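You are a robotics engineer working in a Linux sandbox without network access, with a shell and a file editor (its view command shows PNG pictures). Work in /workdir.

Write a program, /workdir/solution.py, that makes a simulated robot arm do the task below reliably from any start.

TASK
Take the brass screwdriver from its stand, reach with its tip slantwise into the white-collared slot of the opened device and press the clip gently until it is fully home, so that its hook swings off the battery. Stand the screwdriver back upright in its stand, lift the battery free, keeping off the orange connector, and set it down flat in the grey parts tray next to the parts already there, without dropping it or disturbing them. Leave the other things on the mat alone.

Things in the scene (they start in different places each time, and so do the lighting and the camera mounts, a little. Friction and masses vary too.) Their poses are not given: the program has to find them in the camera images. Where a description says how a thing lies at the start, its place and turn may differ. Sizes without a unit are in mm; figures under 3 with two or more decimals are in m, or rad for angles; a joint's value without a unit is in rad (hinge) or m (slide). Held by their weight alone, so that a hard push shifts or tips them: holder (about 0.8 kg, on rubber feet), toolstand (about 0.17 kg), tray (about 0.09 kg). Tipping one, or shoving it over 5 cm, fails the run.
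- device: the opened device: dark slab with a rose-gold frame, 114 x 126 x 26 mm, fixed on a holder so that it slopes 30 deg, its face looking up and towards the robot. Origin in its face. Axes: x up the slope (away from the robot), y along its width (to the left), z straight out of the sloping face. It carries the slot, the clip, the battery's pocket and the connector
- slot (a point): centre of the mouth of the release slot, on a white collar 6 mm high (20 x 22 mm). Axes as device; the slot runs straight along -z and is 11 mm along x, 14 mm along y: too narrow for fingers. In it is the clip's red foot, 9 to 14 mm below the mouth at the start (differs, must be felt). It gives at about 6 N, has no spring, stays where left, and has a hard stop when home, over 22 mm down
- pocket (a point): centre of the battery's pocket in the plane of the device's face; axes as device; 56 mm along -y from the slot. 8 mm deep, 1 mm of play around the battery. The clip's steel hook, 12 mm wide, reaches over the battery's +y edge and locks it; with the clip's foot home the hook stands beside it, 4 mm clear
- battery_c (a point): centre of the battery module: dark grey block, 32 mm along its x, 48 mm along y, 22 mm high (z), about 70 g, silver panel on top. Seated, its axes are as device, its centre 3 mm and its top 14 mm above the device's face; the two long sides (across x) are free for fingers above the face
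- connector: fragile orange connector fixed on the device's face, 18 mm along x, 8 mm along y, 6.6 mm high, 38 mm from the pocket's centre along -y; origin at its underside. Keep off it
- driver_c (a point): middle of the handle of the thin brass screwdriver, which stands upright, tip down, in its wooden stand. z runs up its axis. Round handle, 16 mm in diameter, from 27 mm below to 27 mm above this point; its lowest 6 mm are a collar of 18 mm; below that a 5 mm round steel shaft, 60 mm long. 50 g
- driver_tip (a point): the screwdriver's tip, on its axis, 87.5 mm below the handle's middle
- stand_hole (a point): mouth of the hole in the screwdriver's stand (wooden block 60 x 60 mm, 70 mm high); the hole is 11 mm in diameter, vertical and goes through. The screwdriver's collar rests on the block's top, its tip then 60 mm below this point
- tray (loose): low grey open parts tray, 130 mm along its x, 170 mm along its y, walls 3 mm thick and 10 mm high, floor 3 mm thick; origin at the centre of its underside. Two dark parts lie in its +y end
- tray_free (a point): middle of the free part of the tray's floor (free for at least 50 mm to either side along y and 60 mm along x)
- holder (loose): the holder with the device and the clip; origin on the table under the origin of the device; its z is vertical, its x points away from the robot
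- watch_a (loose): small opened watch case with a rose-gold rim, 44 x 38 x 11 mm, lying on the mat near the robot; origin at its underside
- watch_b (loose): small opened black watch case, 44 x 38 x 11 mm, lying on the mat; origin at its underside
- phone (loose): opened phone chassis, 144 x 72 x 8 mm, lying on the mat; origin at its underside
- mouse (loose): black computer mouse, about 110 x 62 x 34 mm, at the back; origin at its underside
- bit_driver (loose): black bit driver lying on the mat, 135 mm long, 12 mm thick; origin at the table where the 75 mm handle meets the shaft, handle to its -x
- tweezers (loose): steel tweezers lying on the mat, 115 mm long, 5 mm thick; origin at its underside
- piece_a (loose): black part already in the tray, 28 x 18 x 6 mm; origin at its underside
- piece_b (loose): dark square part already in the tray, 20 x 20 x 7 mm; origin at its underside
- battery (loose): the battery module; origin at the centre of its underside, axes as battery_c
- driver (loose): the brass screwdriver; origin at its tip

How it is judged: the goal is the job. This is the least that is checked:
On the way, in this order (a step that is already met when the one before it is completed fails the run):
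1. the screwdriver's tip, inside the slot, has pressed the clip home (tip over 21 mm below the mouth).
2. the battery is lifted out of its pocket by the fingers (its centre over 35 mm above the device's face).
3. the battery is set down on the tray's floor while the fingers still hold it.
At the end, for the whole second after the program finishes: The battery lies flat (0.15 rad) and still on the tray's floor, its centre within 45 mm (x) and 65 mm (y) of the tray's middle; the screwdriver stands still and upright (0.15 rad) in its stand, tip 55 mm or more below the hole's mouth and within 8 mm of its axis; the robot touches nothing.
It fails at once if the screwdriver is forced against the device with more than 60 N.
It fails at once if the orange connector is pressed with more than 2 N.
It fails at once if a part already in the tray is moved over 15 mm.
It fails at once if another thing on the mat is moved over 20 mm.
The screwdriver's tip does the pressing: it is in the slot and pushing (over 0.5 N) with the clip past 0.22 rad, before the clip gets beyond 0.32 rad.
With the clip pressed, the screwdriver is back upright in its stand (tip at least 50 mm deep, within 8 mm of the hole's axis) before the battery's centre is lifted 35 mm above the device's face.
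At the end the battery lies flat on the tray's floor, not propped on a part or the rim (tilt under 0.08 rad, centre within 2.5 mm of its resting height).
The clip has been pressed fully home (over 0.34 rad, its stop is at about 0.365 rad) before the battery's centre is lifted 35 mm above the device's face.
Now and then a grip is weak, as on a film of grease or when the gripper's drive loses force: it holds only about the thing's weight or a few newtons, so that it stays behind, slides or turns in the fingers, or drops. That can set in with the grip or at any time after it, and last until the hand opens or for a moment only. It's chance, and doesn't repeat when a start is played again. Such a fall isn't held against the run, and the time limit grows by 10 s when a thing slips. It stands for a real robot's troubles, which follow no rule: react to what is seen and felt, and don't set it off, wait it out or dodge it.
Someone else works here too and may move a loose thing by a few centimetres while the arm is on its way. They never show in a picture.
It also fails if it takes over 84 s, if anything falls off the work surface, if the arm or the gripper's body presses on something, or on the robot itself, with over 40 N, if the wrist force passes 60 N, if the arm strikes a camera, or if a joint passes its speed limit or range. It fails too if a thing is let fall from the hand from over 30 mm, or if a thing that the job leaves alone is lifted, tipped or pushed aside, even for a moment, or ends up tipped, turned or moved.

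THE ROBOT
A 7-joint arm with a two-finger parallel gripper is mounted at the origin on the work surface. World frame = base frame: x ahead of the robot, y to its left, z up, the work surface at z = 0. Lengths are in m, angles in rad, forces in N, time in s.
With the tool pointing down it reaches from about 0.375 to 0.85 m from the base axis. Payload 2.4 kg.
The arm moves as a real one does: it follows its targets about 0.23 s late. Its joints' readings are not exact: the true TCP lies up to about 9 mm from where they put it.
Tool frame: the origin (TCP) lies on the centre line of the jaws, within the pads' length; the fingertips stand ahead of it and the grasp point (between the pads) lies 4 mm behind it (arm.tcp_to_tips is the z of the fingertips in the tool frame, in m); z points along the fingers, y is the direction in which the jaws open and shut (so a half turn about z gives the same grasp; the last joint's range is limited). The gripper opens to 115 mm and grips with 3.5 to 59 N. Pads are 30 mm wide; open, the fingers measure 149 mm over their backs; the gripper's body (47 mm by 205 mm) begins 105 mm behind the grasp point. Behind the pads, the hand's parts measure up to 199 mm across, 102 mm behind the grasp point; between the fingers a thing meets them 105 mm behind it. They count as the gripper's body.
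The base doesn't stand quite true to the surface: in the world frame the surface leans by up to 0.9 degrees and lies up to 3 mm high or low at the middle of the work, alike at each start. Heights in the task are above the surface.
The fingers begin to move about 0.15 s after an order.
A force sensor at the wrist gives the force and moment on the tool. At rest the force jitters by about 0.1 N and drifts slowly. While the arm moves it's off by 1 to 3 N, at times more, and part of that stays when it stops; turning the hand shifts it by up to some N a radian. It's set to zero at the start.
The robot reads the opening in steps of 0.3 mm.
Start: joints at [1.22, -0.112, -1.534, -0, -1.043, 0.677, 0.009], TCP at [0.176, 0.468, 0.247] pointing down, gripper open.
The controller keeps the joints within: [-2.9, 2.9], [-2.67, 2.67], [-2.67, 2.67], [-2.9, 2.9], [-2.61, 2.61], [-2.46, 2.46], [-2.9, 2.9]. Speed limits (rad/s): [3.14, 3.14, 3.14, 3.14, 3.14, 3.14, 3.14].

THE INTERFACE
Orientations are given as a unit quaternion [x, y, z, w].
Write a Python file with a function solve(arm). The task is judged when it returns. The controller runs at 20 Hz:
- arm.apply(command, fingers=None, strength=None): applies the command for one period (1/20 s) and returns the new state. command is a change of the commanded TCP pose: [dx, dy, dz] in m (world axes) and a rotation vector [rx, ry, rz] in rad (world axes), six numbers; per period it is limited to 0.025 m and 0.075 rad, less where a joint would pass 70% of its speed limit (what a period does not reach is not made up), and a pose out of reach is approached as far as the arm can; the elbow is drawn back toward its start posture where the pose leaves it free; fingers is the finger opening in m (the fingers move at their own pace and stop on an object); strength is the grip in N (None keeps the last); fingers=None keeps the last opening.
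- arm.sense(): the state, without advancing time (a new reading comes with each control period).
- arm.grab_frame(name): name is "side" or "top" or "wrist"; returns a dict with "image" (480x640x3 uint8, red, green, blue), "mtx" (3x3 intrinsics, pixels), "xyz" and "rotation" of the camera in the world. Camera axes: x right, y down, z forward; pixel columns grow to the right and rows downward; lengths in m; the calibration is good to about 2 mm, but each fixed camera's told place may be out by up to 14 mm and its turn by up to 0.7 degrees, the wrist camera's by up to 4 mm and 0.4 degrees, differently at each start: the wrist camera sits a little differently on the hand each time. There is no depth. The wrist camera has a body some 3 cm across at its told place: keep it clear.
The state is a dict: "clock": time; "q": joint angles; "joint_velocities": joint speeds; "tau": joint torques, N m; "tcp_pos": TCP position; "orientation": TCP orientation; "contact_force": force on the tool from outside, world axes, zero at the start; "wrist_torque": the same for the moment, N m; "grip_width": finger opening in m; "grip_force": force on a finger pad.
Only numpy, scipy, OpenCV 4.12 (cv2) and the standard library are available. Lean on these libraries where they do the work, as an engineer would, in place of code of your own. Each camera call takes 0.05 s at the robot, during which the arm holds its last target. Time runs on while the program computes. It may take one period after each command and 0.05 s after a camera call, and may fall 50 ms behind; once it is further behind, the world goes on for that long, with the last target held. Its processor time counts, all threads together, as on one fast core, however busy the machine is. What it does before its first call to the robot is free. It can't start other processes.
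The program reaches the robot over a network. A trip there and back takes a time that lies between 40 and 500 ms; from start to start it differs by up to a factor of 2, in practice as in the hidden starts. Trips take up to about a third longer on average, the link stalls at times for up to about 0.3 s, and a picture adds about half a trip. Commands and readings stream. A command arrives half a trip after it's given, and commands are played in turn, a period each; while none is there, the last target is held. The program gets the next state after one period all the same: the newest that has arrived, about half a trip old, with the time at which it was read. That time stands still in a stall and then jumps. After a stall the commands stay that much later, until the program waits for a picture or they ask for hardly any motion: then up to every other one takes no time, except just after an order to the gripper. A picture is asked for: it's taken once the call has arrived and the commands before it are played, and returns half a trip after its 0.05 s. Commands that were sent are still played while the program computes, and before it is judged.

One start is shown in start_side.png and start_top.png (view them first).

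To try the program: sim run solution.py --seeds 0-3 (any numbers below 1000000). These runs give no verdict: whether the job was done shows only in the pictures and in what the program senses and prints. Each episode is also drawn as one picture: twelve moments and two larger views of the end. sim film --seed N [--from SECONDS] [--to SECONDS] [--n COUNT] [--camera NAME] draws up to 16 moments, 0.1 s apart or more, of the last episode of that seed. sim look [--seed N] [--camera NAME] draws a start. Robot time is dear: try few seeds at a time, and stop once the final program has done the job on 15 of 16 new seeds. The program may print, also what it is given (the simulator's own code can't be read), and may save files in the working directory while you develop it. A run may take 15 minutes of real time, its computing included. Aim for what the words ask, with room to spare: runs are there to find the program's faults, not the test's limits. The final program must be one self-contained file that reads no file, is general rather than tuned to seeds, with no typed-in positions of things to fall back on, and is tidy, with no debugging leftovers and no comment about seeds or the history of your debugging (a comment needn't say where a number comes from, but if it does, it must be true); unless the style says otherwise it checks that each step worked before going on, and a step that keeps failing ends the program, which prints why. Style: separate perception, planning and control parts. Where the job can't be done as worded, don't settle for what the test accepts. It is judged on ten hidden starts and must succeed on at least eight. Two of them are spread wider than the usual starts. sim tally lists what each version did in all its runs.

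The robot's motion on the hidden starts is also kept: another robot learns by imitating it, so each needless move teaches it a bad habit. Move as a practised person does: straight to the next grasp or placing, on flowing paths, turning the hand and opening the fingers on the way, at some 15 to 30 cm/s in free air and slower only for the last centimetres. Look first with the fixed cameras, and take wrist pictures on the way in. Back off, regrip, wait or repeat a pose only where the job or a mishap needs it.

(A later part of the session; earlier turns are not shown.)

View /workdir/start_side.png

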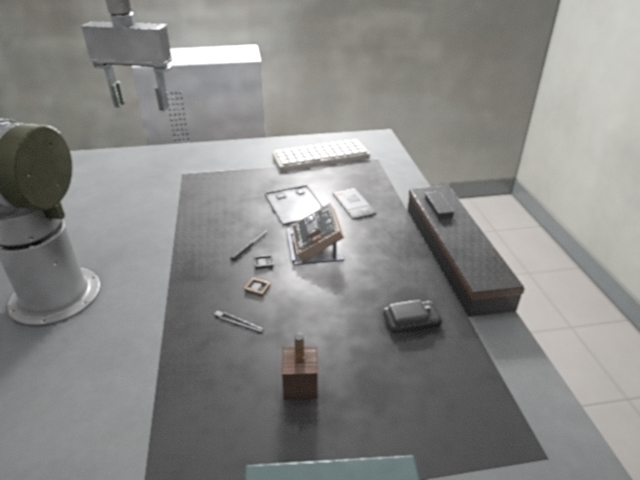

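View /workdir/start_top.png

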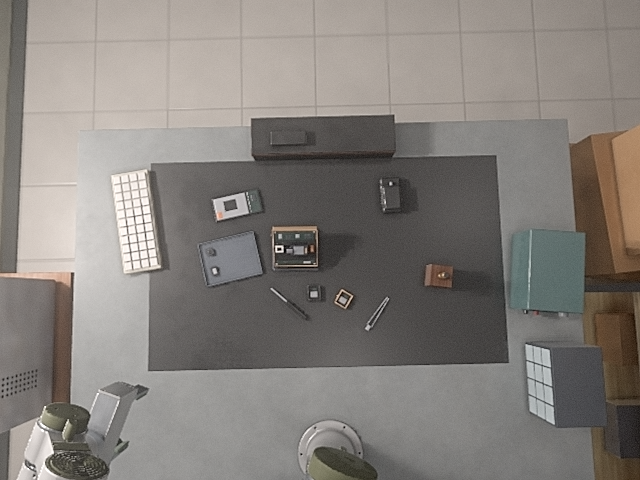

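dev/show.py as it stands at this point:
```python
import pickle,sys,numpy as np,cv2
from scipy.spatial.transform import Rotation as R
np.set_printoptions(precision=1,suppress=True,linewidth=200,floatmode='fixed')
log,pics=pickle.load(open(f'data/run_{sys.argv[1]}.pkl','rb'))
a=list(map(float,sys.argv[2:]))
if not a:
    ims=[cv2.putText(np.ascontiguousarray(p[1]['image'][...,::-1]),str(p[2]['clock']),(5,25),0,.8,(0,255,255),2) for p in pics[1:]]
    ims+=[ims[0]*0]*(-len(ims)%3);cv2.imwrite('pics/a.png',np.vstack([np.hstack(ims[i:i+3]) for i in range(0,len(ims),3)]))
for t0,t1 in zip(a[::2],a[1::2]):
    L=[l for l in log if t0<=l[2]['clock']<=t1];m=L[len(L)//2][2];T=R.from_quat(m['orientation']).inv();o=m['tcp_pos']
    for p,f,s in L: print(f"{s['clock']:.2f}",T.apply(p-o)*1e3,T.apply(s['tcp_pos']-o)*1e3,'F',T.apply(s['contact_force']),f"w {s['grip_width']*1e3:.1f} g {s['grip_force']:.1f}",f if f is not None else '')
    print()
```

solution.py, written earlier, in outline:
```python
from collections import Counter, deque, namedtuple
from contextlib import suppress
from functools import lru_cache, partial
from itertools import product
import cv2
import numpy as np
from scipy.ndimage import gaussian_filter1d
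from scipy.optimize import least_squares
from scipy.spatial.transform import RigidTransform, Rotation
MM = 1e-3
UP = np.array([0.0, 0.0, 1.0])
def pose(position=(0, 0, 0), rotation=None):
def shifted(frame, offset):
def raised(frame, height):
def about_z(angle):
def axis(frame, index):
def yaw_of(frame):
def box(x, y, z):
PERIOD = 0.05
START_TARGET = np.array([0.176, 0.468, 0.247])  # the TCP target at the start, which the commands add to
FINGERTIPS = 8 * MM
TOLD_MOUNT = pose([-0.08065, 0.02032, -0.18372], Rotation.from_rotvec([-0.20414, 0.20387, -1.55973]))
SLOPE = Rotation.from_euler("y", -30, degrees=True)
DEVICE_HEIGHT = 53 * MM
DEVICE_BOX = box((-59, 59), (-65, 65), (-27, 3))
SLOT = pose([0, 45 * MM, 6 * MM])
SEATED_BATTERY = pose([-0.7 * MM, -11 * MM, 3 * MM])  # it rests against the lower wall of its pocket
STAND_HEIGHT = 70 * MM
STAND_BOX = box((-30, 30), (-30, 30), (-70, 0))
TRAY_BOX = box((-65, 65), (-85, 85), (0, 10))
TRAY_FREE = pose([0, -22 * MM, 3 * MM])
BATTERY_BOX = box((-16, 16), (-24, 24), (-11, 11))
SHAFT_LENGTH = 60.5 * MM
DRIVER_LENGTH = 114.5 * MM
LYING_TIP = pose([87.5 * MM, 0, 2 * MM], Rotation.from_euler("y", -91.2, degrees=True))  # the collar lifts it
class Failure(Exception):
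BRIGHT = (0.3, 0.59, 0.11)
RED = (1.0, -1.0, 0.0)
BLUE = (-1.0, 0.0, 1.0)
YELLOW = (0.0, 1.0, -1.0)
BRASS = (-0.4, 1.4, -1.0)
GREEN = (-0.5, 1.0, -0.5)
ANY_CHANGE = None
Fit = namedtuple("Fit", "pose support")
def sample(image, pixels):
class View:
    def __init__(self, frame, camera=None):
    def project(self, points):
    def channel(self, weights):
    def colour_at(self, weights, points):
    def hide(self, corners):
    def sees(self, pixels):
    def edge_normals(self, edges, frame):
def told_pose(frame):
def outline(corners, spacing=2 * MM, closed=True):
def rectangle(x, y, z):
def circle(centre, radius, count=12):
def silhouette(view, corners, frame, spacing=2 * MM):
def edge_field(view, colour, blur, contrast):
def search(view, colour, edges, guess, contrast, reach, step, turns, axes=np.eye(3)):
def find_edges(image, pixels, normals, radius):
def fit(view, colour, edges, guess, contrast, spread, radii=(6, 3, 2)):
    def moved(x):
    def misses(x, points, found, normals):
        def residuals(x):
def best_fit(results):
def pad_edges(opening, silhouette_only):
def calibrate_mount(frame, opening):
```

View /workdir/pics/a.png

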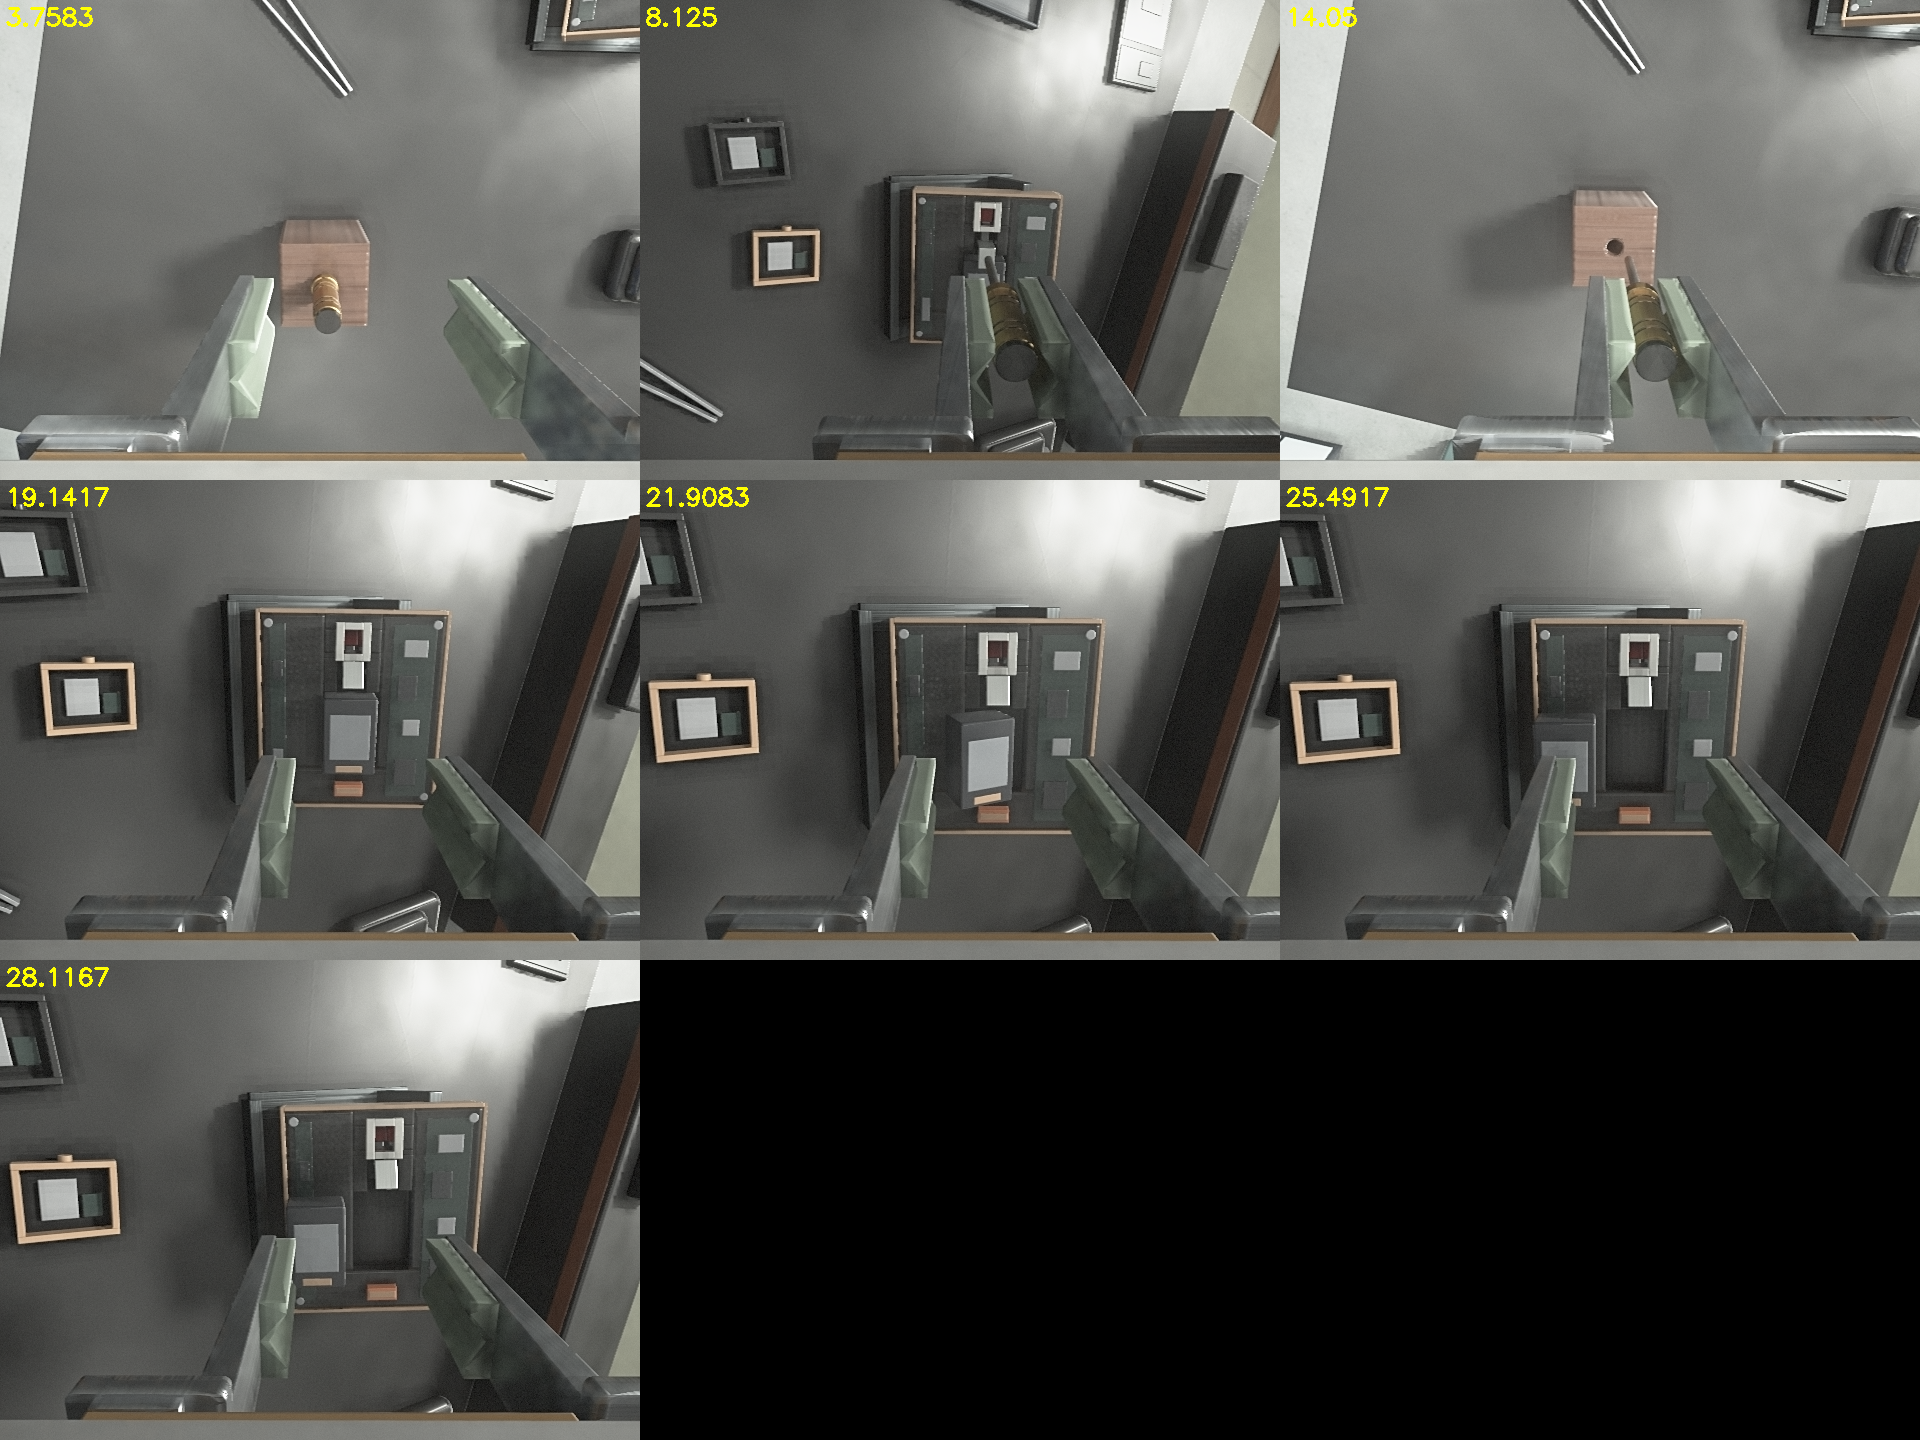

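```bash
cd /workdir && cat > dev/sway.py <<'E'
import pickle,glob,sys,os,numpy as np
from scipy.spatial.transform import Rotation as R
np.set_printoptions(precision=1,suppress=True,linewidth=200,floatmode='fixed')
fs=[f'data/run_{k}.pkl' for k in sys.argv[1:]] or sorted(glob.glob('data/run_*.pkl'),key=os.path.getmtime)
for f in fs:
    log,pics=pickle.load(open(f,'rb'));out=[]
    for i,l in enumerate(log):
        if l[1]==0.0:
            j=max(p[3] for p in pics if p[3]<=i)
            T=R.from_quat(l[2]['orientation']).inv()
            d=np.array([T.apply(m[2]['tcp_pos']-l[0]) for m in log[j:i]])*1e3
            w=log[min(i+16,len(log)-1)][2]['grip_width']*1e3
            if len(d)==0: continue
            sel=d[:,2]>(-45 if w<22 else -20)
            if sel.any(): out.append(f'w{w:.0f} {np.abs(d[sel,:2]).max(0)}')
    print(f[9:-4],out)
E
python3 dev/sway.py
python3 - <<'E'
import pickle,numpy as np
np.set_printoptions(precision=3,suppress=True,linewidth=200,floatmode='fixed')
log,pics=pickle.load(open('/workdir/data/run_129278.pkl','rb'))
for p,f,s in log:
    if 18.5<s['clock']<20 or 21.9<s['clock']<22.8: print(f"{s['clock']:.2f}",np.array(s['q']),np.array(s['joint_velocities']))
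E
python3 dev/show.py 981433 15 19.5
```

```text
656809 []
114529 ['w15 [1.2 2.5]', 'w32 [0.5 2.7]']
539370 ['w15 [0.8 0.5]', 'w32 [2.2 4.7]']
643536 ['w15 [0.9 0.8]', 'w32 [0.5 3.2]']
62986 ['w15 [1.4 2.0]', 'w15 [0.5 1.2]', 'w32 [0.4 1.5]']
328111 ['w15 [1.2 0.8]', 'w32 [2.7 5.9]']
862526 ['w15 [0.3 1.2]', 'w32 [2.2 3.1]']
787427 ['w15 [0.6 0.9]', 'w32 [1.4 4.5]']
949253 ['w15 [1.6 2.3]']
16754 ['w15 [0.5 0.8]', 'w32 [1.0 2.3]']
58852 ['w15 [1.3 1.6]', 'w32 [0.5 2.4]']
753500 ['w15 [1.3 0.4]', 'w32 [0.7 0.9]']
142537 ['w15 [1.5 2.0]', 'w32 [1.2 2.3]']
838134 ['w15 [1.6 1.8]', 'w32 [0.5 2.3]']
51230 ['w15 [0.9 0.9]', 'w32 [0.5 2.9]']
932073 ['w15 [1.4 0.7]', 'w32 [1.0 1.8]']
560246 ['w15 [2.1 1.5]', 'w32 [0.7 3.3]']
68459 ['w15 [1.1 0.8]', 'w32 [0.5 2.6]']
707958 ['w15 [1.3 1.9]', 'w32 [2.3 5.3]']
999496 ['w15 [2.0 1.9]', 'w32 [0.8 1.1]']
f656809 ['w16 [2.0 0.5]', 'w16 [57.0 29.1]', 'w16 [0.4 0.7]', 'w32 [2.6 2.8]']
f62986 ['w15 [1.1 2.0]', 'w32 [0.3 1.3]', 'w32 [0.3 1.4]']
f114529 ['w15 [0.7 2.5]', 'w14 [236.5  57.8]', 'w15 [9.6 1.3]', 'w15 [0.3 0.5]', 'w32 [0.6 3.1]']
f539370 ['w15 [0.7 0.4]', 'w1 [198.1 117.0]', 'w15 [7.7 2.8]', 'w15 [0.4 1.6]', 'w32 [2.5 5.2]']
f328111 ['w15 [2.5 1.7]', 'w32 [1.9 5.9]', 'w25 [175.9 159.0]', 'w32 [0.3 0.5]']
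f949253 ['w15 [1.4 2.0]', 'w16 [2.0 8.9]', 'w32 [0.4 4.3]']
f58852 ['w15 [1.0 1.6]', 'w32 [0.5 2.7]', 'w27 [302.4 132.3]', 'w32 [1.2 0.8]', 'w32 [0.1 0.4]']
943449 ['w15 [1.1 2.2]', 'w32 [1.6 6.7]']
665924 ['w15 [0.4 0.6]', 'w32 [2.2 5.2]']
797199 ['w15 [0.2 0.4]', 'w32 [1.0 5.6]']
752542 ['w15 [2.3 2.8]', 'w32 [2.3 6.2]']
308376 ['w15 [0.2 0.5]', 'w32 [1.8 6.5]']
755071 ['w15 [0.4 0.3]', 'w32 [0.5 4.3]']
f862526 ['w15 [0.3 1.5]', 'w32 [1.4 6.3]', 'w12 [140.6  83.4]', 'w33 [0.5 0.3]']
f787427 ['w15 [0.5 0.5]', 'w32 [0.5 6.4]', 'w5 [147.5 133.9]', 'w48 [1.5 1.0]', 'w32 [0.7 0.9]']
981433 ['w15 [0.8 2.0]', 'w32 [1.3 5.7]']
129278 ['w16 [1.6 1.9]', 'w45 [0.6 1.9]']
18.55 [-0.375 -0.318 -1.930  0.226 -0.943  0.303 -2.278] [ 0.302 -0.425 -0.503  0.244  0.071 -0.455  0.216]
18.60 [-0.360 -0.339 -1.955  0.237 -0.938  0.281 -2.267] [ 0.319 -0.387 -0.495  0.232  0.095 -0.464  0.220]
18.65 [-0.343 -0.357 -1.979  0.249 -0.933  0.257 -2.256] [ 0.335 -0.325 -0.476  0.215  0.128 -0.466  0.215]
18.70 [-0.326 -0.371 -2.002  0.259 -0.926  0.234 -2.246] [ 0.337 -0.234 -0.440  0.194  0.163 -0.453  0.198]
18.75 [-0.310 -0.380 -2.023  0.268 -0.917  0.212 -2.236] [ 0.318 -0.118 -0.382  0.166  0.195 -0.418  0.169]
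18.80 [-0.295 -0.382 -2.040  0.275 -0.906  0.193 -2.229] [ 0.284  0.014 -0.308  0.133  0.228 -0.370  0.133]
18.85 [-0.282 -0.380 -2.054  0.281 -0.894  0.175 -2.223] [ 0.243  0.078 -0.242  0.096  0.238 -0.311  0.092]
18.90 [-0.270 -0.373 -2.063  0.286 -0.881  0.161 -2.219] [ 0.211  0.209 -0.145  0.089  0.293 -0.300  0.063]
19.19 [-0.238 -0.297 -2.085  0.300 -0.821  0.111 -2.214] [ 0.041  0.122 -0.012  0.019  0.100 -0.070  0.002]
19.24 [-0.236 -0.292 -2.086  0.301 -0.816  0.108 -2.214] [ 0.028  0.075 -0.004  0.013  0.071 -0.049  0.000]
19.28 [-0.235 -0.290 -2.086  0.301 -0.814  0.106 -2.214] [ 0.020  0.049 -0.003  0.009  0.050 -0.036 -0.000]
19.34 [-0.234 -0.287 -2.086  0.302 -0.811  0.105 -2.214] [ 0.014  0.032 -0.004  0.006  0.034 -0.022  0.000]
19.38 [-0.234 -0.286 -2.086  0.302 -0.810  0.104 -2.214] [ 0.013  0.032 -0.004  0.005  0.030 -0.018  0.002]
19.44 [-0.233 -0.284 -2.086  0.302 -0.808  0.103 -2.214] [ 0.019  0.052  0.001  0.008  0.047 -0.024  0.000]
19.49 [-0.232 -0.280 -2.086  0.303 -0.805  0.101 -2.214] [ 0.028  0.097  0.004  0.014  0.080 -0.040 -0.000]
19.52 [-0.230 -0.276 -2.086  0.303 -0.802  0.100 -2.214] [ 0.037  0.139  0.005  0.018  0.105 -0.054 -0.001]
19.59 [-0.227 -0.264 -2.086  0.305 -0.793  0.095 -2.214] [ 0.054  0.237 -0.002  0.028  0.151 -0.073 -0.036]
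19.63 [-0.225 -0.253 -2.086  0.306 -0.786  0.092 -2.215] [ 0.060  0.279 -0.005  0.032  0.164 -0.074 -0.026]
19.68 [-0.222 -0.239 -2.086  0.308 -0.778  0.089 -2.217] [ 0.061  0.294 -0.005  0.032  0.159 -0.069 -0.027]
19.73 [-0.219 -0.224 -2.087  0.309 -0.771  0.085 -2.218] [ 0.057  0.273 -0.002  0.031  0.150 -0.066 -0.026]
19.79 [-0.216 -0.209 -2.086  0.311 -0.762  0.081 -2.219] [ 0.050  0.236  0.015  0.028  0.132 -0.057 -0.023]
19.84 [-0.213 -0.198 -2.085  0.312 -0.756  0.079 -2.221] [ 0.046  0.204  0.038  0.026  0.129 -0.057 -0.023]
19.89 [-0.212 -0.190 -2.082  0.315 -0.750  0.076 -2.222] [ 0.018  0.128  0.095  0.067  0.089  0.006 -0.066]
19.94 [-0.209 -0.183 -2.077  0.316 -0.743  0.073 -2.223] [ 0.054  0.156  0.069  0.074  0.156 -0.123 -0.010]
19.98 [-0.208 -0.177 -2.077  0.317 -0.739  0.070 -2.223] [ 0.000  0.126 -0.024  0.000  0.064 -0.031 -0.005]
21.96 [-0.246 -0.272 -2.079  0.325 -0.798  0.122 -2.237] [ 0.001  0.003 -0.001  0.001  0.003 -0.000 -0.001]
22.00 [-0.246 -0.272 -2.079  0.325 -0.798  0.122 -2.237] [ 0.000  0.002 -0.000  0.000  0.001 -0.001  0.000]
22.06 [-0.246 -0.272 -2.079  0.325 -0.798  0.122 -2.237] [ 0.001  0.002  0.001 -0.001  0.001 -0.000 -0.002]
22.11 [-0.246 -0.272 -2.079  0.325 -0.798  0.122 -2.237] [ 0.001  0.004  0.001  0.001  0.003 -0.002 -0.000]
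22.15 [-0.246 -0.271 -2.079  0.325 -0.797  0.121 -2.237] [ 0.004  0.014  0.002  0.002  0.015 -0.005 -0.002]
22.21 [-0.245 -0.269 -2.079  0.325 -0.796  0.121 -2.237] [ 0.015  0.050  0.002  0.006  0.040 -0.022 -0.005]
22.26 [-0.244 -0.266 -2.079  0.326 -0.793  0.119 -2.237] [ 0.027  0.098  0.003  0.011  0.071 -0.036 -0.008]
22.29 [-0.243 -0.262 -2.079  0.326 -0.790  0.118 -2.238] [ 0.039  0.145  0.008  0.018  0.094 -0.047 -0.013]
22.35 [-0.240 -0.251 -2.078  0.328 -0.784  0.114 -2.239] [ 0.057  0.226  0.018  0.029  0.142 -0.073 -0.020]
22.39 [-0.238 -0.240 -2.077  0.329 -0.777  0.111 -2.239] [ 0.063  0.268  0.022  0.032  0.159 -0.081 -0.024]
22.46 [-0.234 -0.222 -2.075  0.331 -0.767  0.106 -2.241] [ 0.063  0.281  0.020  0.034  0.152 -0.075 -0.025]
22.51 [-0.231 -0.208 -2.074  0.333 -0.759  0.102 -2.242] [ 0.058  0.256  0.022  0.030  0.138 -0.064 -0.024]
22.56 [-0.228 -0.196 -2.073  0.334 -0.753  0.099 -2.243] [ 0.051  0.224  0.026  0.029  0.129 -0.062 -0.023]
22.61 [-0.226 -0.186 -2.072  0.336 -0.747  0.096 -2.244] [ 0.045  0.196  0.033  0.027  0.122 -0.063 -0.021]
22.66 [-0.223 -0.177 -2.070  0.337 -0.741  0.093 -2.245] [ 0.041  0.170  0.032  0.024  0.109 -0.055 -0.019]
22.71 [-0.222 -0.169 -2.069  0.338 -0.736  0.091 -2.246] [ 0.031  0.136  0.022  0.016  0.082 -0.031 -0.011]
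22.76 [-0.220 -0.163 -2.068  0.339 -0.733  0.089 -2.247] [ 0.022  0.098  0.013  0.013  0.056 -0.023 -0.011]
15.07 [  0.9  -2.6 -94.1] [ -0.9  -2.1 -96.8] F [ 0.3 -0.4  1.0] w 15.1 g 44.9 
15.12 [  0.8  -2.3 -91.5] [ -0.5  -2.2 -96.4] F [-0.0 -0.1  0.9] w 15.1 g 44.9 
15.17 [  0.6  -1.9 -87.2] [ -0.0  -2.6 -96.2] F [ 0.4 -0.9  0.9] w 15.1 g 44.9 
15.22 [  0.4  -1.4 -81.8] [  0.3  -2.8 -96.0] F [ 0.3 -0.9  0.8] w 15.1 g 44.9 
15.25 [  0.3  -0.9 -76.2] [  0.4  -2.8 -95.8] F [ 0.1 -0.7  0.5] w 15.1 g 44.9 
15.32 [  0.1  -0.5 -70.6] [  0.6  -2.9 -95.5] F [-0.0 -0.1  0.8] w 15.1 g 44.9 
15.35 [  0.1  -0.4 -65.6] [  0.8  -3.1 -95.5] F [ 0.3 -0.3  0.5] w 15.1 g 44.9 
15.42 [  0.1  -0.4 -62.2] [  1.3  -4.1 -95.2] F [-0.0 -0.6  0.2] w 15.1 g 44.9 
15.47 [  0.1  -0.4 -60.3] [  1.7  -4.7 -93.8] F [ 0.2  0.0 -0.9] w 15.1 g 44.9 
15.51 [  0.1  -0.4 -58.8] [  1.7  -4.5 -91.3] F [ 0.7 -1.6 -0.3] w 15.1 g 44.9 
15.57 [  0.1  -0.4 -57.3] [  1.1  -3.2 -85.8] F [-0.6 -0.3  0.2] w 15.1 g 44.9 
15.61 [  0.1  -0.4 -55.9] [  0.8  -2.2 -81.4] F [-0.6 -0.2  1.1] w 15.1 g 44.9 
15.67 [  0.1  -0.4 -54.5] [  0.4  -1.1 -75.1] F [-0.0 -0.0 -0.0] w 15.1 g 44.9 
15.71 [  0.1  -0.4 -53.8] [  0.2  -0.6 -71.1] F [ 0.6 -0.4 -0.3] w 15.1 g 44.9 
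15.77 [  0.1  -0.4 -53.0] [  0.0  -0.1 -66.6] F [ 0.2 -0.4 -0.5] w 15.1 g 44.9 
15.82 [  0.1  -0.4 -51.5] [  0.0  -0.1 -63.7] F [-0.1 -0.2  0.7] w 15.1 g 44.9 
15.87 [  0.1  -0.4 -49.9] [  0.1  -0.3 -61.5] F [ 0.2 -0.1  0.5] w 15.1 g 44.9 
15.88 [  0.1  -0.4 -48.4] [  0.2  -0.4 -60.9] F [ 0.2 -0.3 -0.0] w 15.1 g 44.9 
15.88 [  0.1  -0.4 -46.8] [  0.2  -0.4 -60.9] F [ 0.2 -0.3 -0.0] w 15.1 g 44.9 
15.88 [  0.1  -0.4 -45.2] [  0.2  -0.4 -60.9] F [ 0.2 -0.3 -0.0] w 15.1 g 44.9 
15.88 [  0.1  -0.4 -43.6] [  0.2  -0.4 -60.9] F [ 0.2 -0.3 -0.0] w 15.1 g 44.9 
15.88 [  0.1  -0.4 -42.0] [  0.2  -0.4 -60.9] F [ 0.2 -0.3 -0.0] w 15.1 g 44.9 
16.17 [  0.1  -0.4 -40.4] [  0.2  -0.6 -53.2] F [ 0.3 -0.5  0.6] w 15.1 g 44.9 
16.22 [  0.1  -0.4 -38.8] [  0.2  -0.4 -52.4] F [ 0.2 -0.6  0.7] w 15.1 g 44.9 
16.27 [  0.1  -0.4 -37.2] [  0.2  -0.4 -52.0] F [ 0.7 -0.8  0.5] w 15.1 g 44.9 
16.28 [  0.1  -0.4 -35.1] [  0.2  -0.4 -51.9] F [ 0.5 -0.7  0.3] w 15.1 g 44.9 
16.37 [  0.1  -0.5 -31.1] [  0.3  -0.7 -51.4] F [ 0.1 -0.4  0.1] w 15.1 g 44.9 
16.41 [  0.1  -0.5 -25.3] [  0.4  -0.9 -51.0] F [-0.0 -0.6  0.1] w 15.1 g 44.9 
16.47 [  0.1  -0.5 -19.4] [  0.3  -0.9 -49.7] F [ 0.0 -0.3  0.6] w 15.1 g 44.9 
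16.52 [  0.1  -0.5 -13.4] [  0.3  -0.7 -48.1] F [-0.3 -0.0  1.0] w 15.1 g 44.9 
16.57 [ 0.1 -0.5 -7.4] [  0.2  -0.5 -46.8] F [0.2 0.5 0.9] w 15.1 g 44.9 
16.62 [ 0.1 -0.5 -2.6] [  0.2  -0.4 -45.2] F [-0.1 -0.1  1.0] w 15.1 g 44.9 
16.67 [ 0.2 -0.5  0.3] [  0.2  -0.4 -43.7] F [-0.7 -0.5  0.7] w 15.1 g 44.9 
16.70 [ 0.2 -0.5  2.0] [  0.2  -0.4 -42.7] F [-0.3 -0.3 -0.1] w 15.1 g 44.9 
16.74 [ 0.2 -0.5  3.5] [  0.2  -0.4 -41.4] F [-0.1 -0.3  0.1] w 15.1 g 44.9 
16.82 [ 0.2 -0.5  5.1] [  0.2  -0.5 -39.0] F [0.2 0.4 0.6] w 15.1 g 44.9 
16.87 [ 0.2 -0.5  6.7] [  0.3  -0.8 -37.1] F [ 0.2 -0.6  0.2] w 15.1 g 44.9 
16.92 [ 0.2 -0.5  8.1] [  0.5  -1.2 -34.4] F [-0.2 -0.8 -0.3] w 15.1 g 44.9 
16.95 [ 0.2 -0.5  8.7] [  0.5  -1.3 -32.0] F [ 0.0 -0.8  0.4] w 15.1 g 44.9 
17.01 [ 0.2 -0.5  9.0] [  0.5  -1.2 -26.7] F [-0.3 -0.2  0.9] w 15.1 g 44.9 
17.06 [ 0.2 -0.5  9.3] [  0.3  -0.8 -21.4] F [-0.2  0.1  1.5] w 15.1 g 44.9 
17.12 [ 0.2 -0.5  9.6] [  0.1  -0.3 -15.0] F [-0.3 -0.7  1.4] w 15.1 g 44.9 
17.17 [ 0.2 -0.5  9.9] [-0.0  0.1 -9.8] F [-1.0  0.3  1.7] w 15.1 g 44.9 
17.22 [ 0.2 -0.5 10.2] [-0.2  0.4 -5.5] F [0.9 0.1 1.0] w 15.1 g 44.9 
17.25 [ 0.2 -0.5 10.5] [-0.2  0.5 -3.3] F [ 0.1 -0.3  1.0] w 15.1 g 44.9 
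17.32 [ 0.2 -0.5 10.8] [0.0 0.0 0.0] F [-0.3  0.0  1.1] w 15.1 g 44.9 
17.37 [ 0.2 -0.5 11.1] [ 0.2 -0.4  1.9] F [-0.4 -0.7  0.7] w 15.1 g 44.9 
17.42 [ 0.2 -0.5 11.4] [ 0.3 -0.7  3.6] F [-0.7 -0.5  0.5] w 15.1 g 44.9 
17.48 [ 0.2 -0.5 11.7] [ 0.3 -0.7  5.5] F [ 0.0 -0.5  0.9] w 15.1 g 44.9 
17.51 [ 0.2 -0.5 12.0] [ 0.2 -0.6  6.4] F [-0.0 -0.4  0.0] w 15.1 g 44.9 
17.56 [ 0.2 -0.5 12.3] [ 0.2 -0.5  7.4] F [0.2 0.2 0.1] w 15.1 g 44.9 
17.61 [ 0.2 -0.5 12.6] [ 0.2 -0.6  8.2] F [-0.4  0.3  0.2] w 15.1 g 44.9 
17.68 [ 0.2 -0.5 12.9] [ 0.3 -0.7  8.9] F [-0.1 -0.2  0.6] w 15.1 g 44.9 
17.73 [ 0.2 -0.5 13.2] [ 0.3 -0.8  9.3] F [-0.1 -0.1  0.2] w 15.1 g 44.9 
17.77 [ 0.2 -0.5 13.5] [ 0.3 -0.8  9.7] F [0.1 0.2 0.5] w 15.1 g 44.9 
17.82 [ 0.2 -0.5 13.8] [ 0.3 -0.7 10.2] F [ 0.2 -0.5  0.3] w 15.1 g 44.9 
17.84 [ 0.2 -0.5 14.1] [ 0.3 -0.7 10.3] F [ 0.3 -0.0  0.4] w 15.1 g 44.9 
17.91 [ 0.2 -0.5 14.4] [ 0.3 -0.7 10.8] F [0.4 0.1 0.5] w 15.1 g 44.9 
17.95 [ 0.2 -0.5 14.7] [ 0.3 -0.6 11.1] F [ 0.4 -0.2  0.5] w 15.1 g 44.9 
18.00 [ 0.2 -0.5 15.0] [ 0.3 -0.7 11.3] F [-0.0  0.2 -2.2] w 15.1 g 44.9 
18.07 [ 0.2 -0.5 15.3] [ 0.3 -0.8 11.4] F [-0.1  0.5 -3.2] w 15.1 g 44.9 
18.11 [ 0.2 -0.5 15.6] [ 0.3 -0.8 11.4] F [-0.3  0.4 -4.2] w 15.1 g 44.9 
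18.17 [ 0.3 -0.8 11.4] [ 0.3 -0.8 11.4] F [-0.5  1.1 -6.4] w 15.1 g 44.9 
18.22 [ 0.3 -0.8 11.4] [ 0.4 -0.8 11.4] F [-0.6  1.4 -8.1] w 15.1 g 44.9 0.06
18.26 [ 0.3 -0.8 11.4] [ 0.4 -0.8 11.5] F [-0.8  1.7 -9.0] w 15.1 g 44.9 
18.31 [ 0.3 -0.8 11.4] [ 0.4 -0.8 11.5] F [ -0.9   1.8 -10.3] w 15.1 g 44.9 
18.36 [ 0.3 -0.8 11.4] [ 0.4 -0.8 11.5] F [ -1.1   2.1 -11.3] w 15.1 g 44.9 
18.40 [ 0.3 -0.8 11.4] [ 0.4 -0.9 11.5] F [ -1.1   2.5 -12.4] w 15.1 g 44.9 
18.47 [ 0.3 -0.8 11.4] [ 0.4 -0.9 11.5] F [ -1.3   2.8 -14.1] w 15.1 g 44.9 
18.51 [ 0.3 -0.8 11.4] [ 0.4 -0.9 11.5] F [ -1.5   3.0 -15.0] w 15.1 g 44.9 
18.57 [ 0.3 -0.8 11.4] [ 0.4 -0.9 11.5] F [ -1.7   3.4 -16.4] w 15.1 g 45.0 
18.62 [ 0.3 -0.8 11.4] [ 0.4 -0.9 11.6] F [ -1.7   3.5 -17.0] w 15.1 g 45.0 
18.65 [ 0.3 -0.8 11.4] [ 0.4 -0.9 11.6] F [ -1.6   3.4 -16.9] w 15.1 g 45.0 
18.69 [ 0.3 -0.8 11.4] [ 0.4 -0.9 11.6] F [ -1.7   3.4 -16.9] w 15.1 g 45.0 
18.75 [ 0.3 -0.8 11.4] [ 0.5 -1.1 11.6] F [-1.8  2.7 -5.4] w 16.1 g 1.8 
18.82 [ 0.3 -0.8 11.4] [ 0.2 -0.8 14.2] F [-0.1 -0.3  1.6] w 21.8 g 0.0 
18.85 [ 0.3 -0.8 10.4] [-0.2  0.7 14.8] F [-0.7  2.7  1.9] w 25.5 g 0.0 0.06
18.91 [ 0.3 -0.8  7.4] [ 0.8 -2.0 13.3] F [ 0.8 -1.8 -0.6] w 32.5 g 0.0 
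18.96 [ 0.3 -0.7  2.5] [ 0.8 -1.9 12.5] F [ 0.3 -0.2 -1.5] w 38.7 g 0.0 
19.02 [ 0.3 -0.7 -4.3] [ 0.4 -1.0 13.9] F [ 0.7 -1.3  0.2] w 45.8 g 0.0 
19.06 [  0.3  -0.7 -13.2] [ 0.1 -0.1 14.5] F [ 0.3 -0.1  1.2] w 51.0 g 0.0 
19.11 [  0.3  -0.6 -23.9] [ 0.5 -1.2 13.5] F [ 0.1 -0.6 -0.4] w 56.4 g 0.0 
19.17 [  0.2  -0.6 -36.7] [ 0.7 -2.0 12.8] F [ 0.2 -0.9 -1.0] w 59.0 g 0.0 
19.23 [  0.1  -0.5 -49.5] [ 0.3 -0.8 13.9] F [0.3 0.4 0.3] w 59.8 g 0.0 
19.27 [ -1.7  -0.6 -60.2] [ 0.2 -0.3 14.2] F [0.1 0.5 0.9] w 59.8 g 0.0 
19.32 [ -5.5  -0.8 -68.2] [ 0.2 -0.6 13.4] F [ 0.1 -0.2 -0.7] w 60.1 g 0.0 
19.37 [-11.2  -1.0 -73.9] [ 0.3 -1.0 13.0] F [ 0.1 -0.5 -0.6] w 60.1 g 0.0 
19.42 [-19.0  -1.5 -77.4] [ 0.1 -0.2 13.0] F [-0.3 -0.3  0.5] w 60.1 g 0.0 
19.48 [-29.2  -2.1 -78.7] [-0.4  1.2 12.2] F [-0.4 -0.6  0.9] w 60.1 g 0.0 
19.49 [-41.3  -2.8 -78.1] [-0.6  1.4 11.6] F [ 0.3 -0.1  1.5] w 60.1 g 0.0
```

```bash
cd /workdir && python3 - <<'E'
import cv2,numpy as np
im=cv2.imread('pics/part_2_2006.png')
t=[cv2.resize(im[r*225+70:r*225+190,c*300+115:c*300+215],None,fx=4,fy=4,interpolation=cv2.INTER_CUBIC) for r,c in [(0,2),(1,0),(1,1),(1,2),(2,0),(2,1),(2,2),(3,2)]]
cv2.imwrite('pics/a.png',np.vstack([np.hstack(t[:4]),np.hstack(t[4:])]))
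E
grep -h -A3 "^seed 20" /tmp/bash_jobs.*/*/stdout | head -80; sim tally --help | head -20
```

View /workdir/pics/a.png

View /workdir/pics/film_102_2006.png

```text
usage: sim tally [-h] [program]

positional arguments:
  program

options:
  -h, --help  show this help message and exit
```

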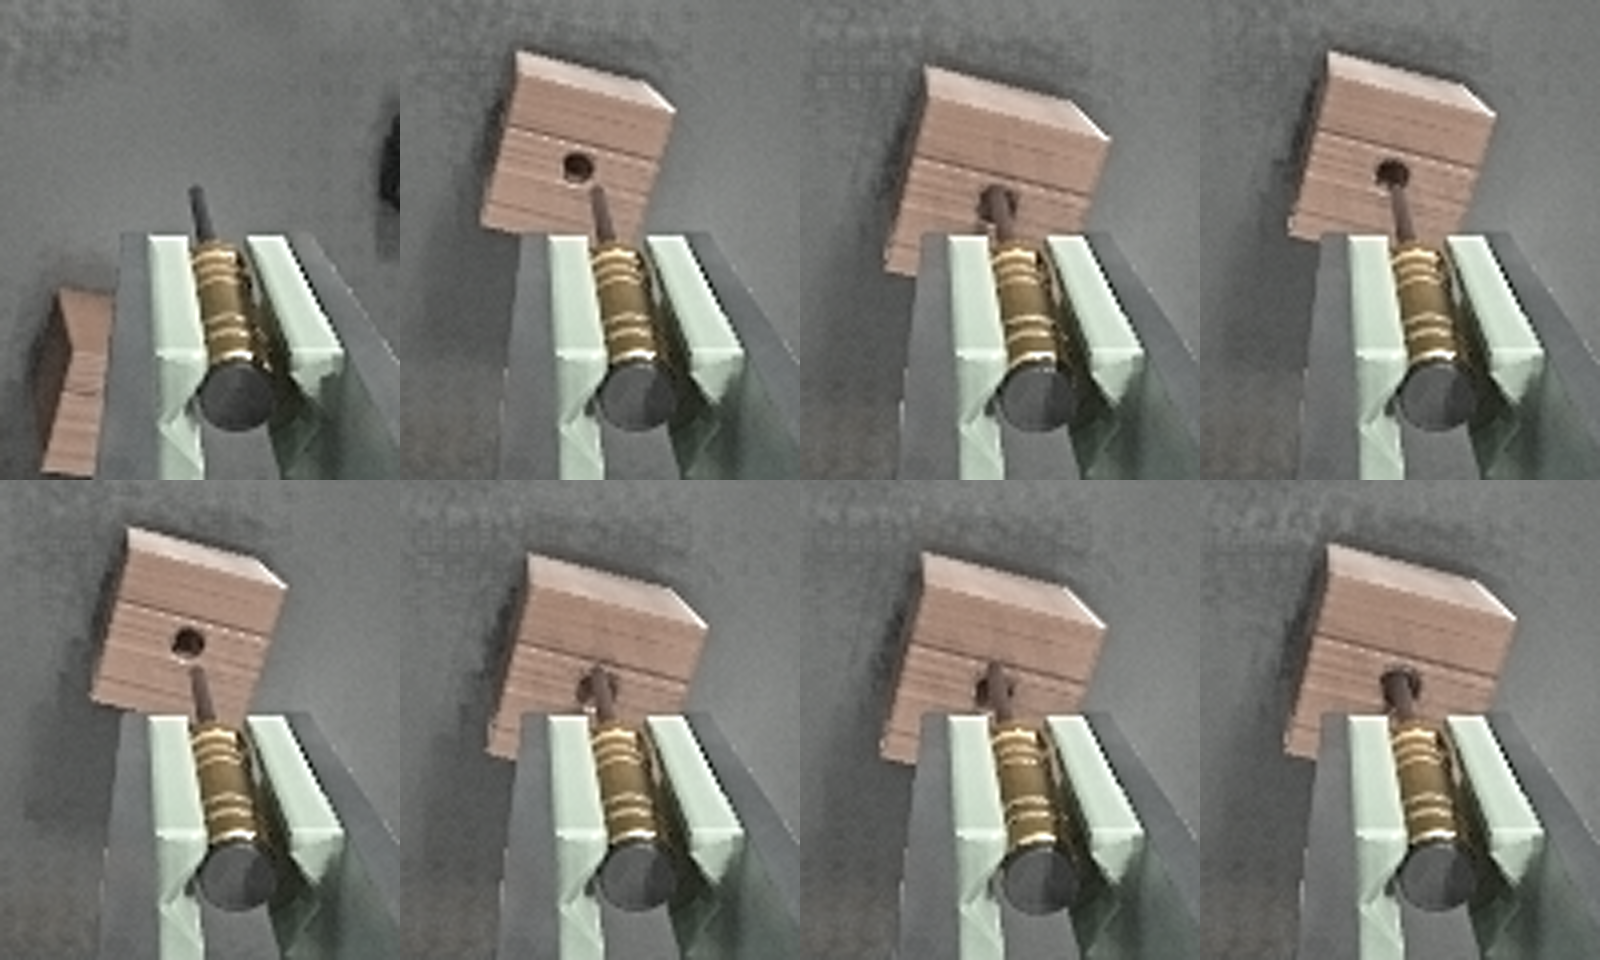

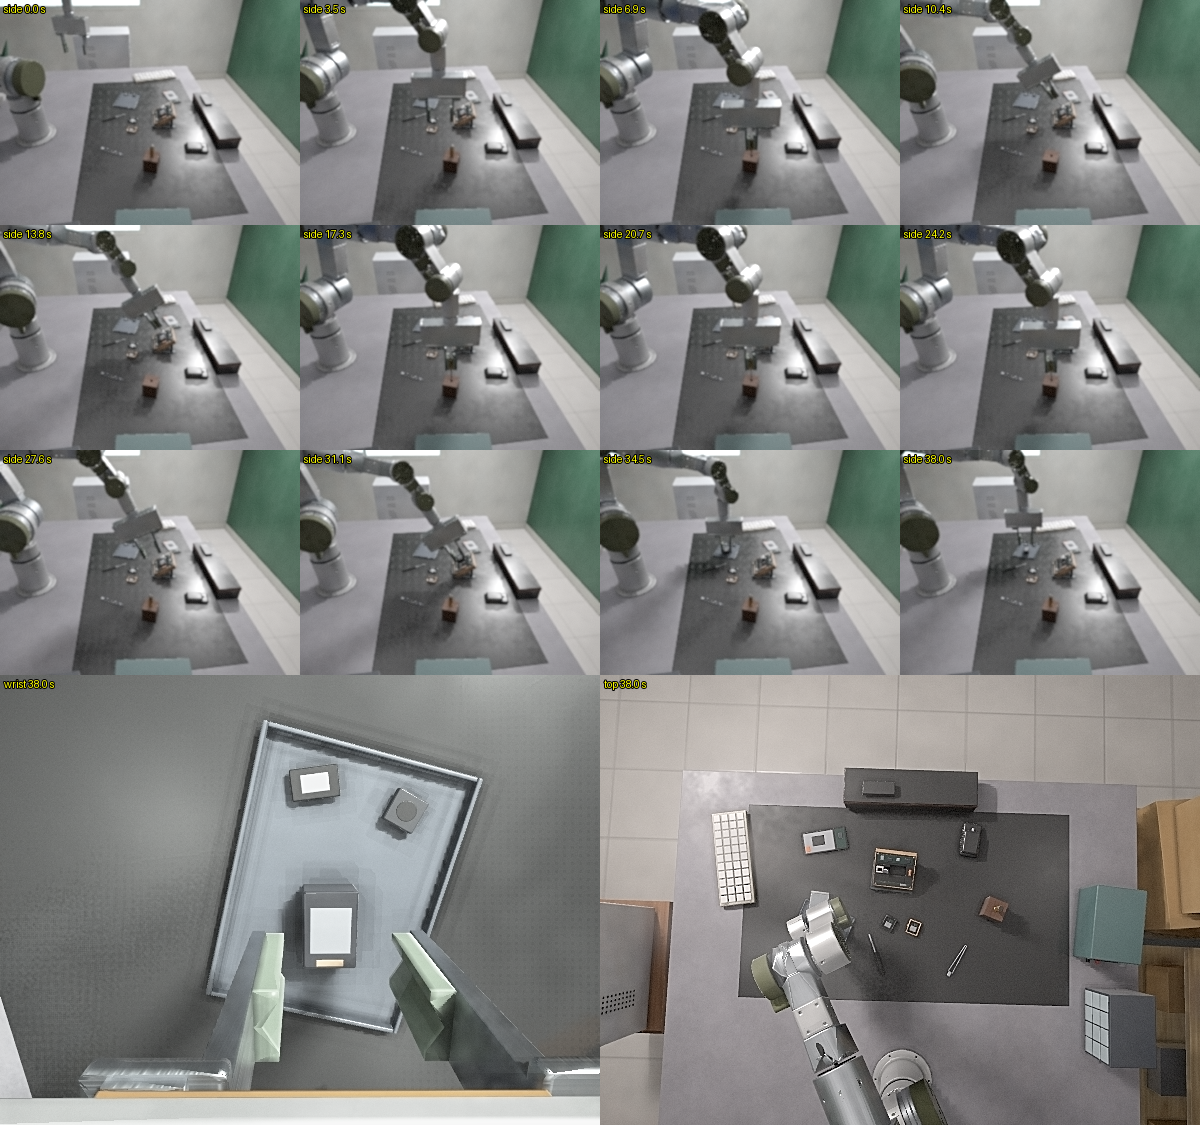

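```bash
cd /workdir && cat > dev/tipchk.py <<'E'
import sys,glob,pickle,os;sys.path.insert(0,'.')
from solution import *
ims=[]
for f in sorted(glob.glob('data/run_[0-9]*.pkl'),key=os.path.getmtime)[::-1]:
    log,pics=pickle.load(open(f,'rb'))
    if len(pics)<5: continue
    st,dv,tr=survey(View(pics[0][1]))
    mount=calibrate_mount(pics[1][1],pics[1][2]['grip_width']).pose
    v,h=wrist_view(pics[1][1],mount,pics[1][2]['grip_width']);st=locate_stand(v,st,.06).pose
    v,h=wrist_view(pics[2][1],mount,pics[2][2]['grip_width']);r=held_driver_reach(v,h)
    if r is None: continue
    if abs(r-DRIVER_REACH)<.007: st=shifted(st,-.6*(r-DRIVER_REACH)*UP)
    v,h=wrist_view(pics[3][1],mount,pics[3][2]['grip_width']);r=held_driver_reach(v,h)
    if r is None: continue
    s2=locate_stand(v,st,.06,height_spread=.0005).pose
    tip=v.project(h.apply(r*UP));x0,y0=int(tip[0])-28,int(tip[1])-30;K=6
    im=cv2.resize(pics[3][1]['image'][y0:y0+50,x0:x0+48,::-1],None,fx=K,fy=K,interpolation=cv2.INTER_CUBIC)
    for P,c in ((h.apply(circle((0,0,r*1e3),2.5,14)),(0,255,0)),(s2.apply(circle((0,0,0),5.5,20)),(255,255,0))):
        for p in v.project(P): cv2.circle(im,tuple(np.int32((p-(x0,y0)+.5)*K)),1,c,-1)
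    cv2.putText(im,f[9:-4],(3,18),0,.6,(0,255,255),2);ims.append(im)
ims=ims[:24];ims+=[ims[0]*0]*(-len(ims)%6)
cv2.imwrite('pics/a.png',np.vstack([np.hstack(ims[i:i+6]) for i in range(0,len(ims),6)]))
E
python3 dev/tipchk.py
```

View /workdir/pics/a.png

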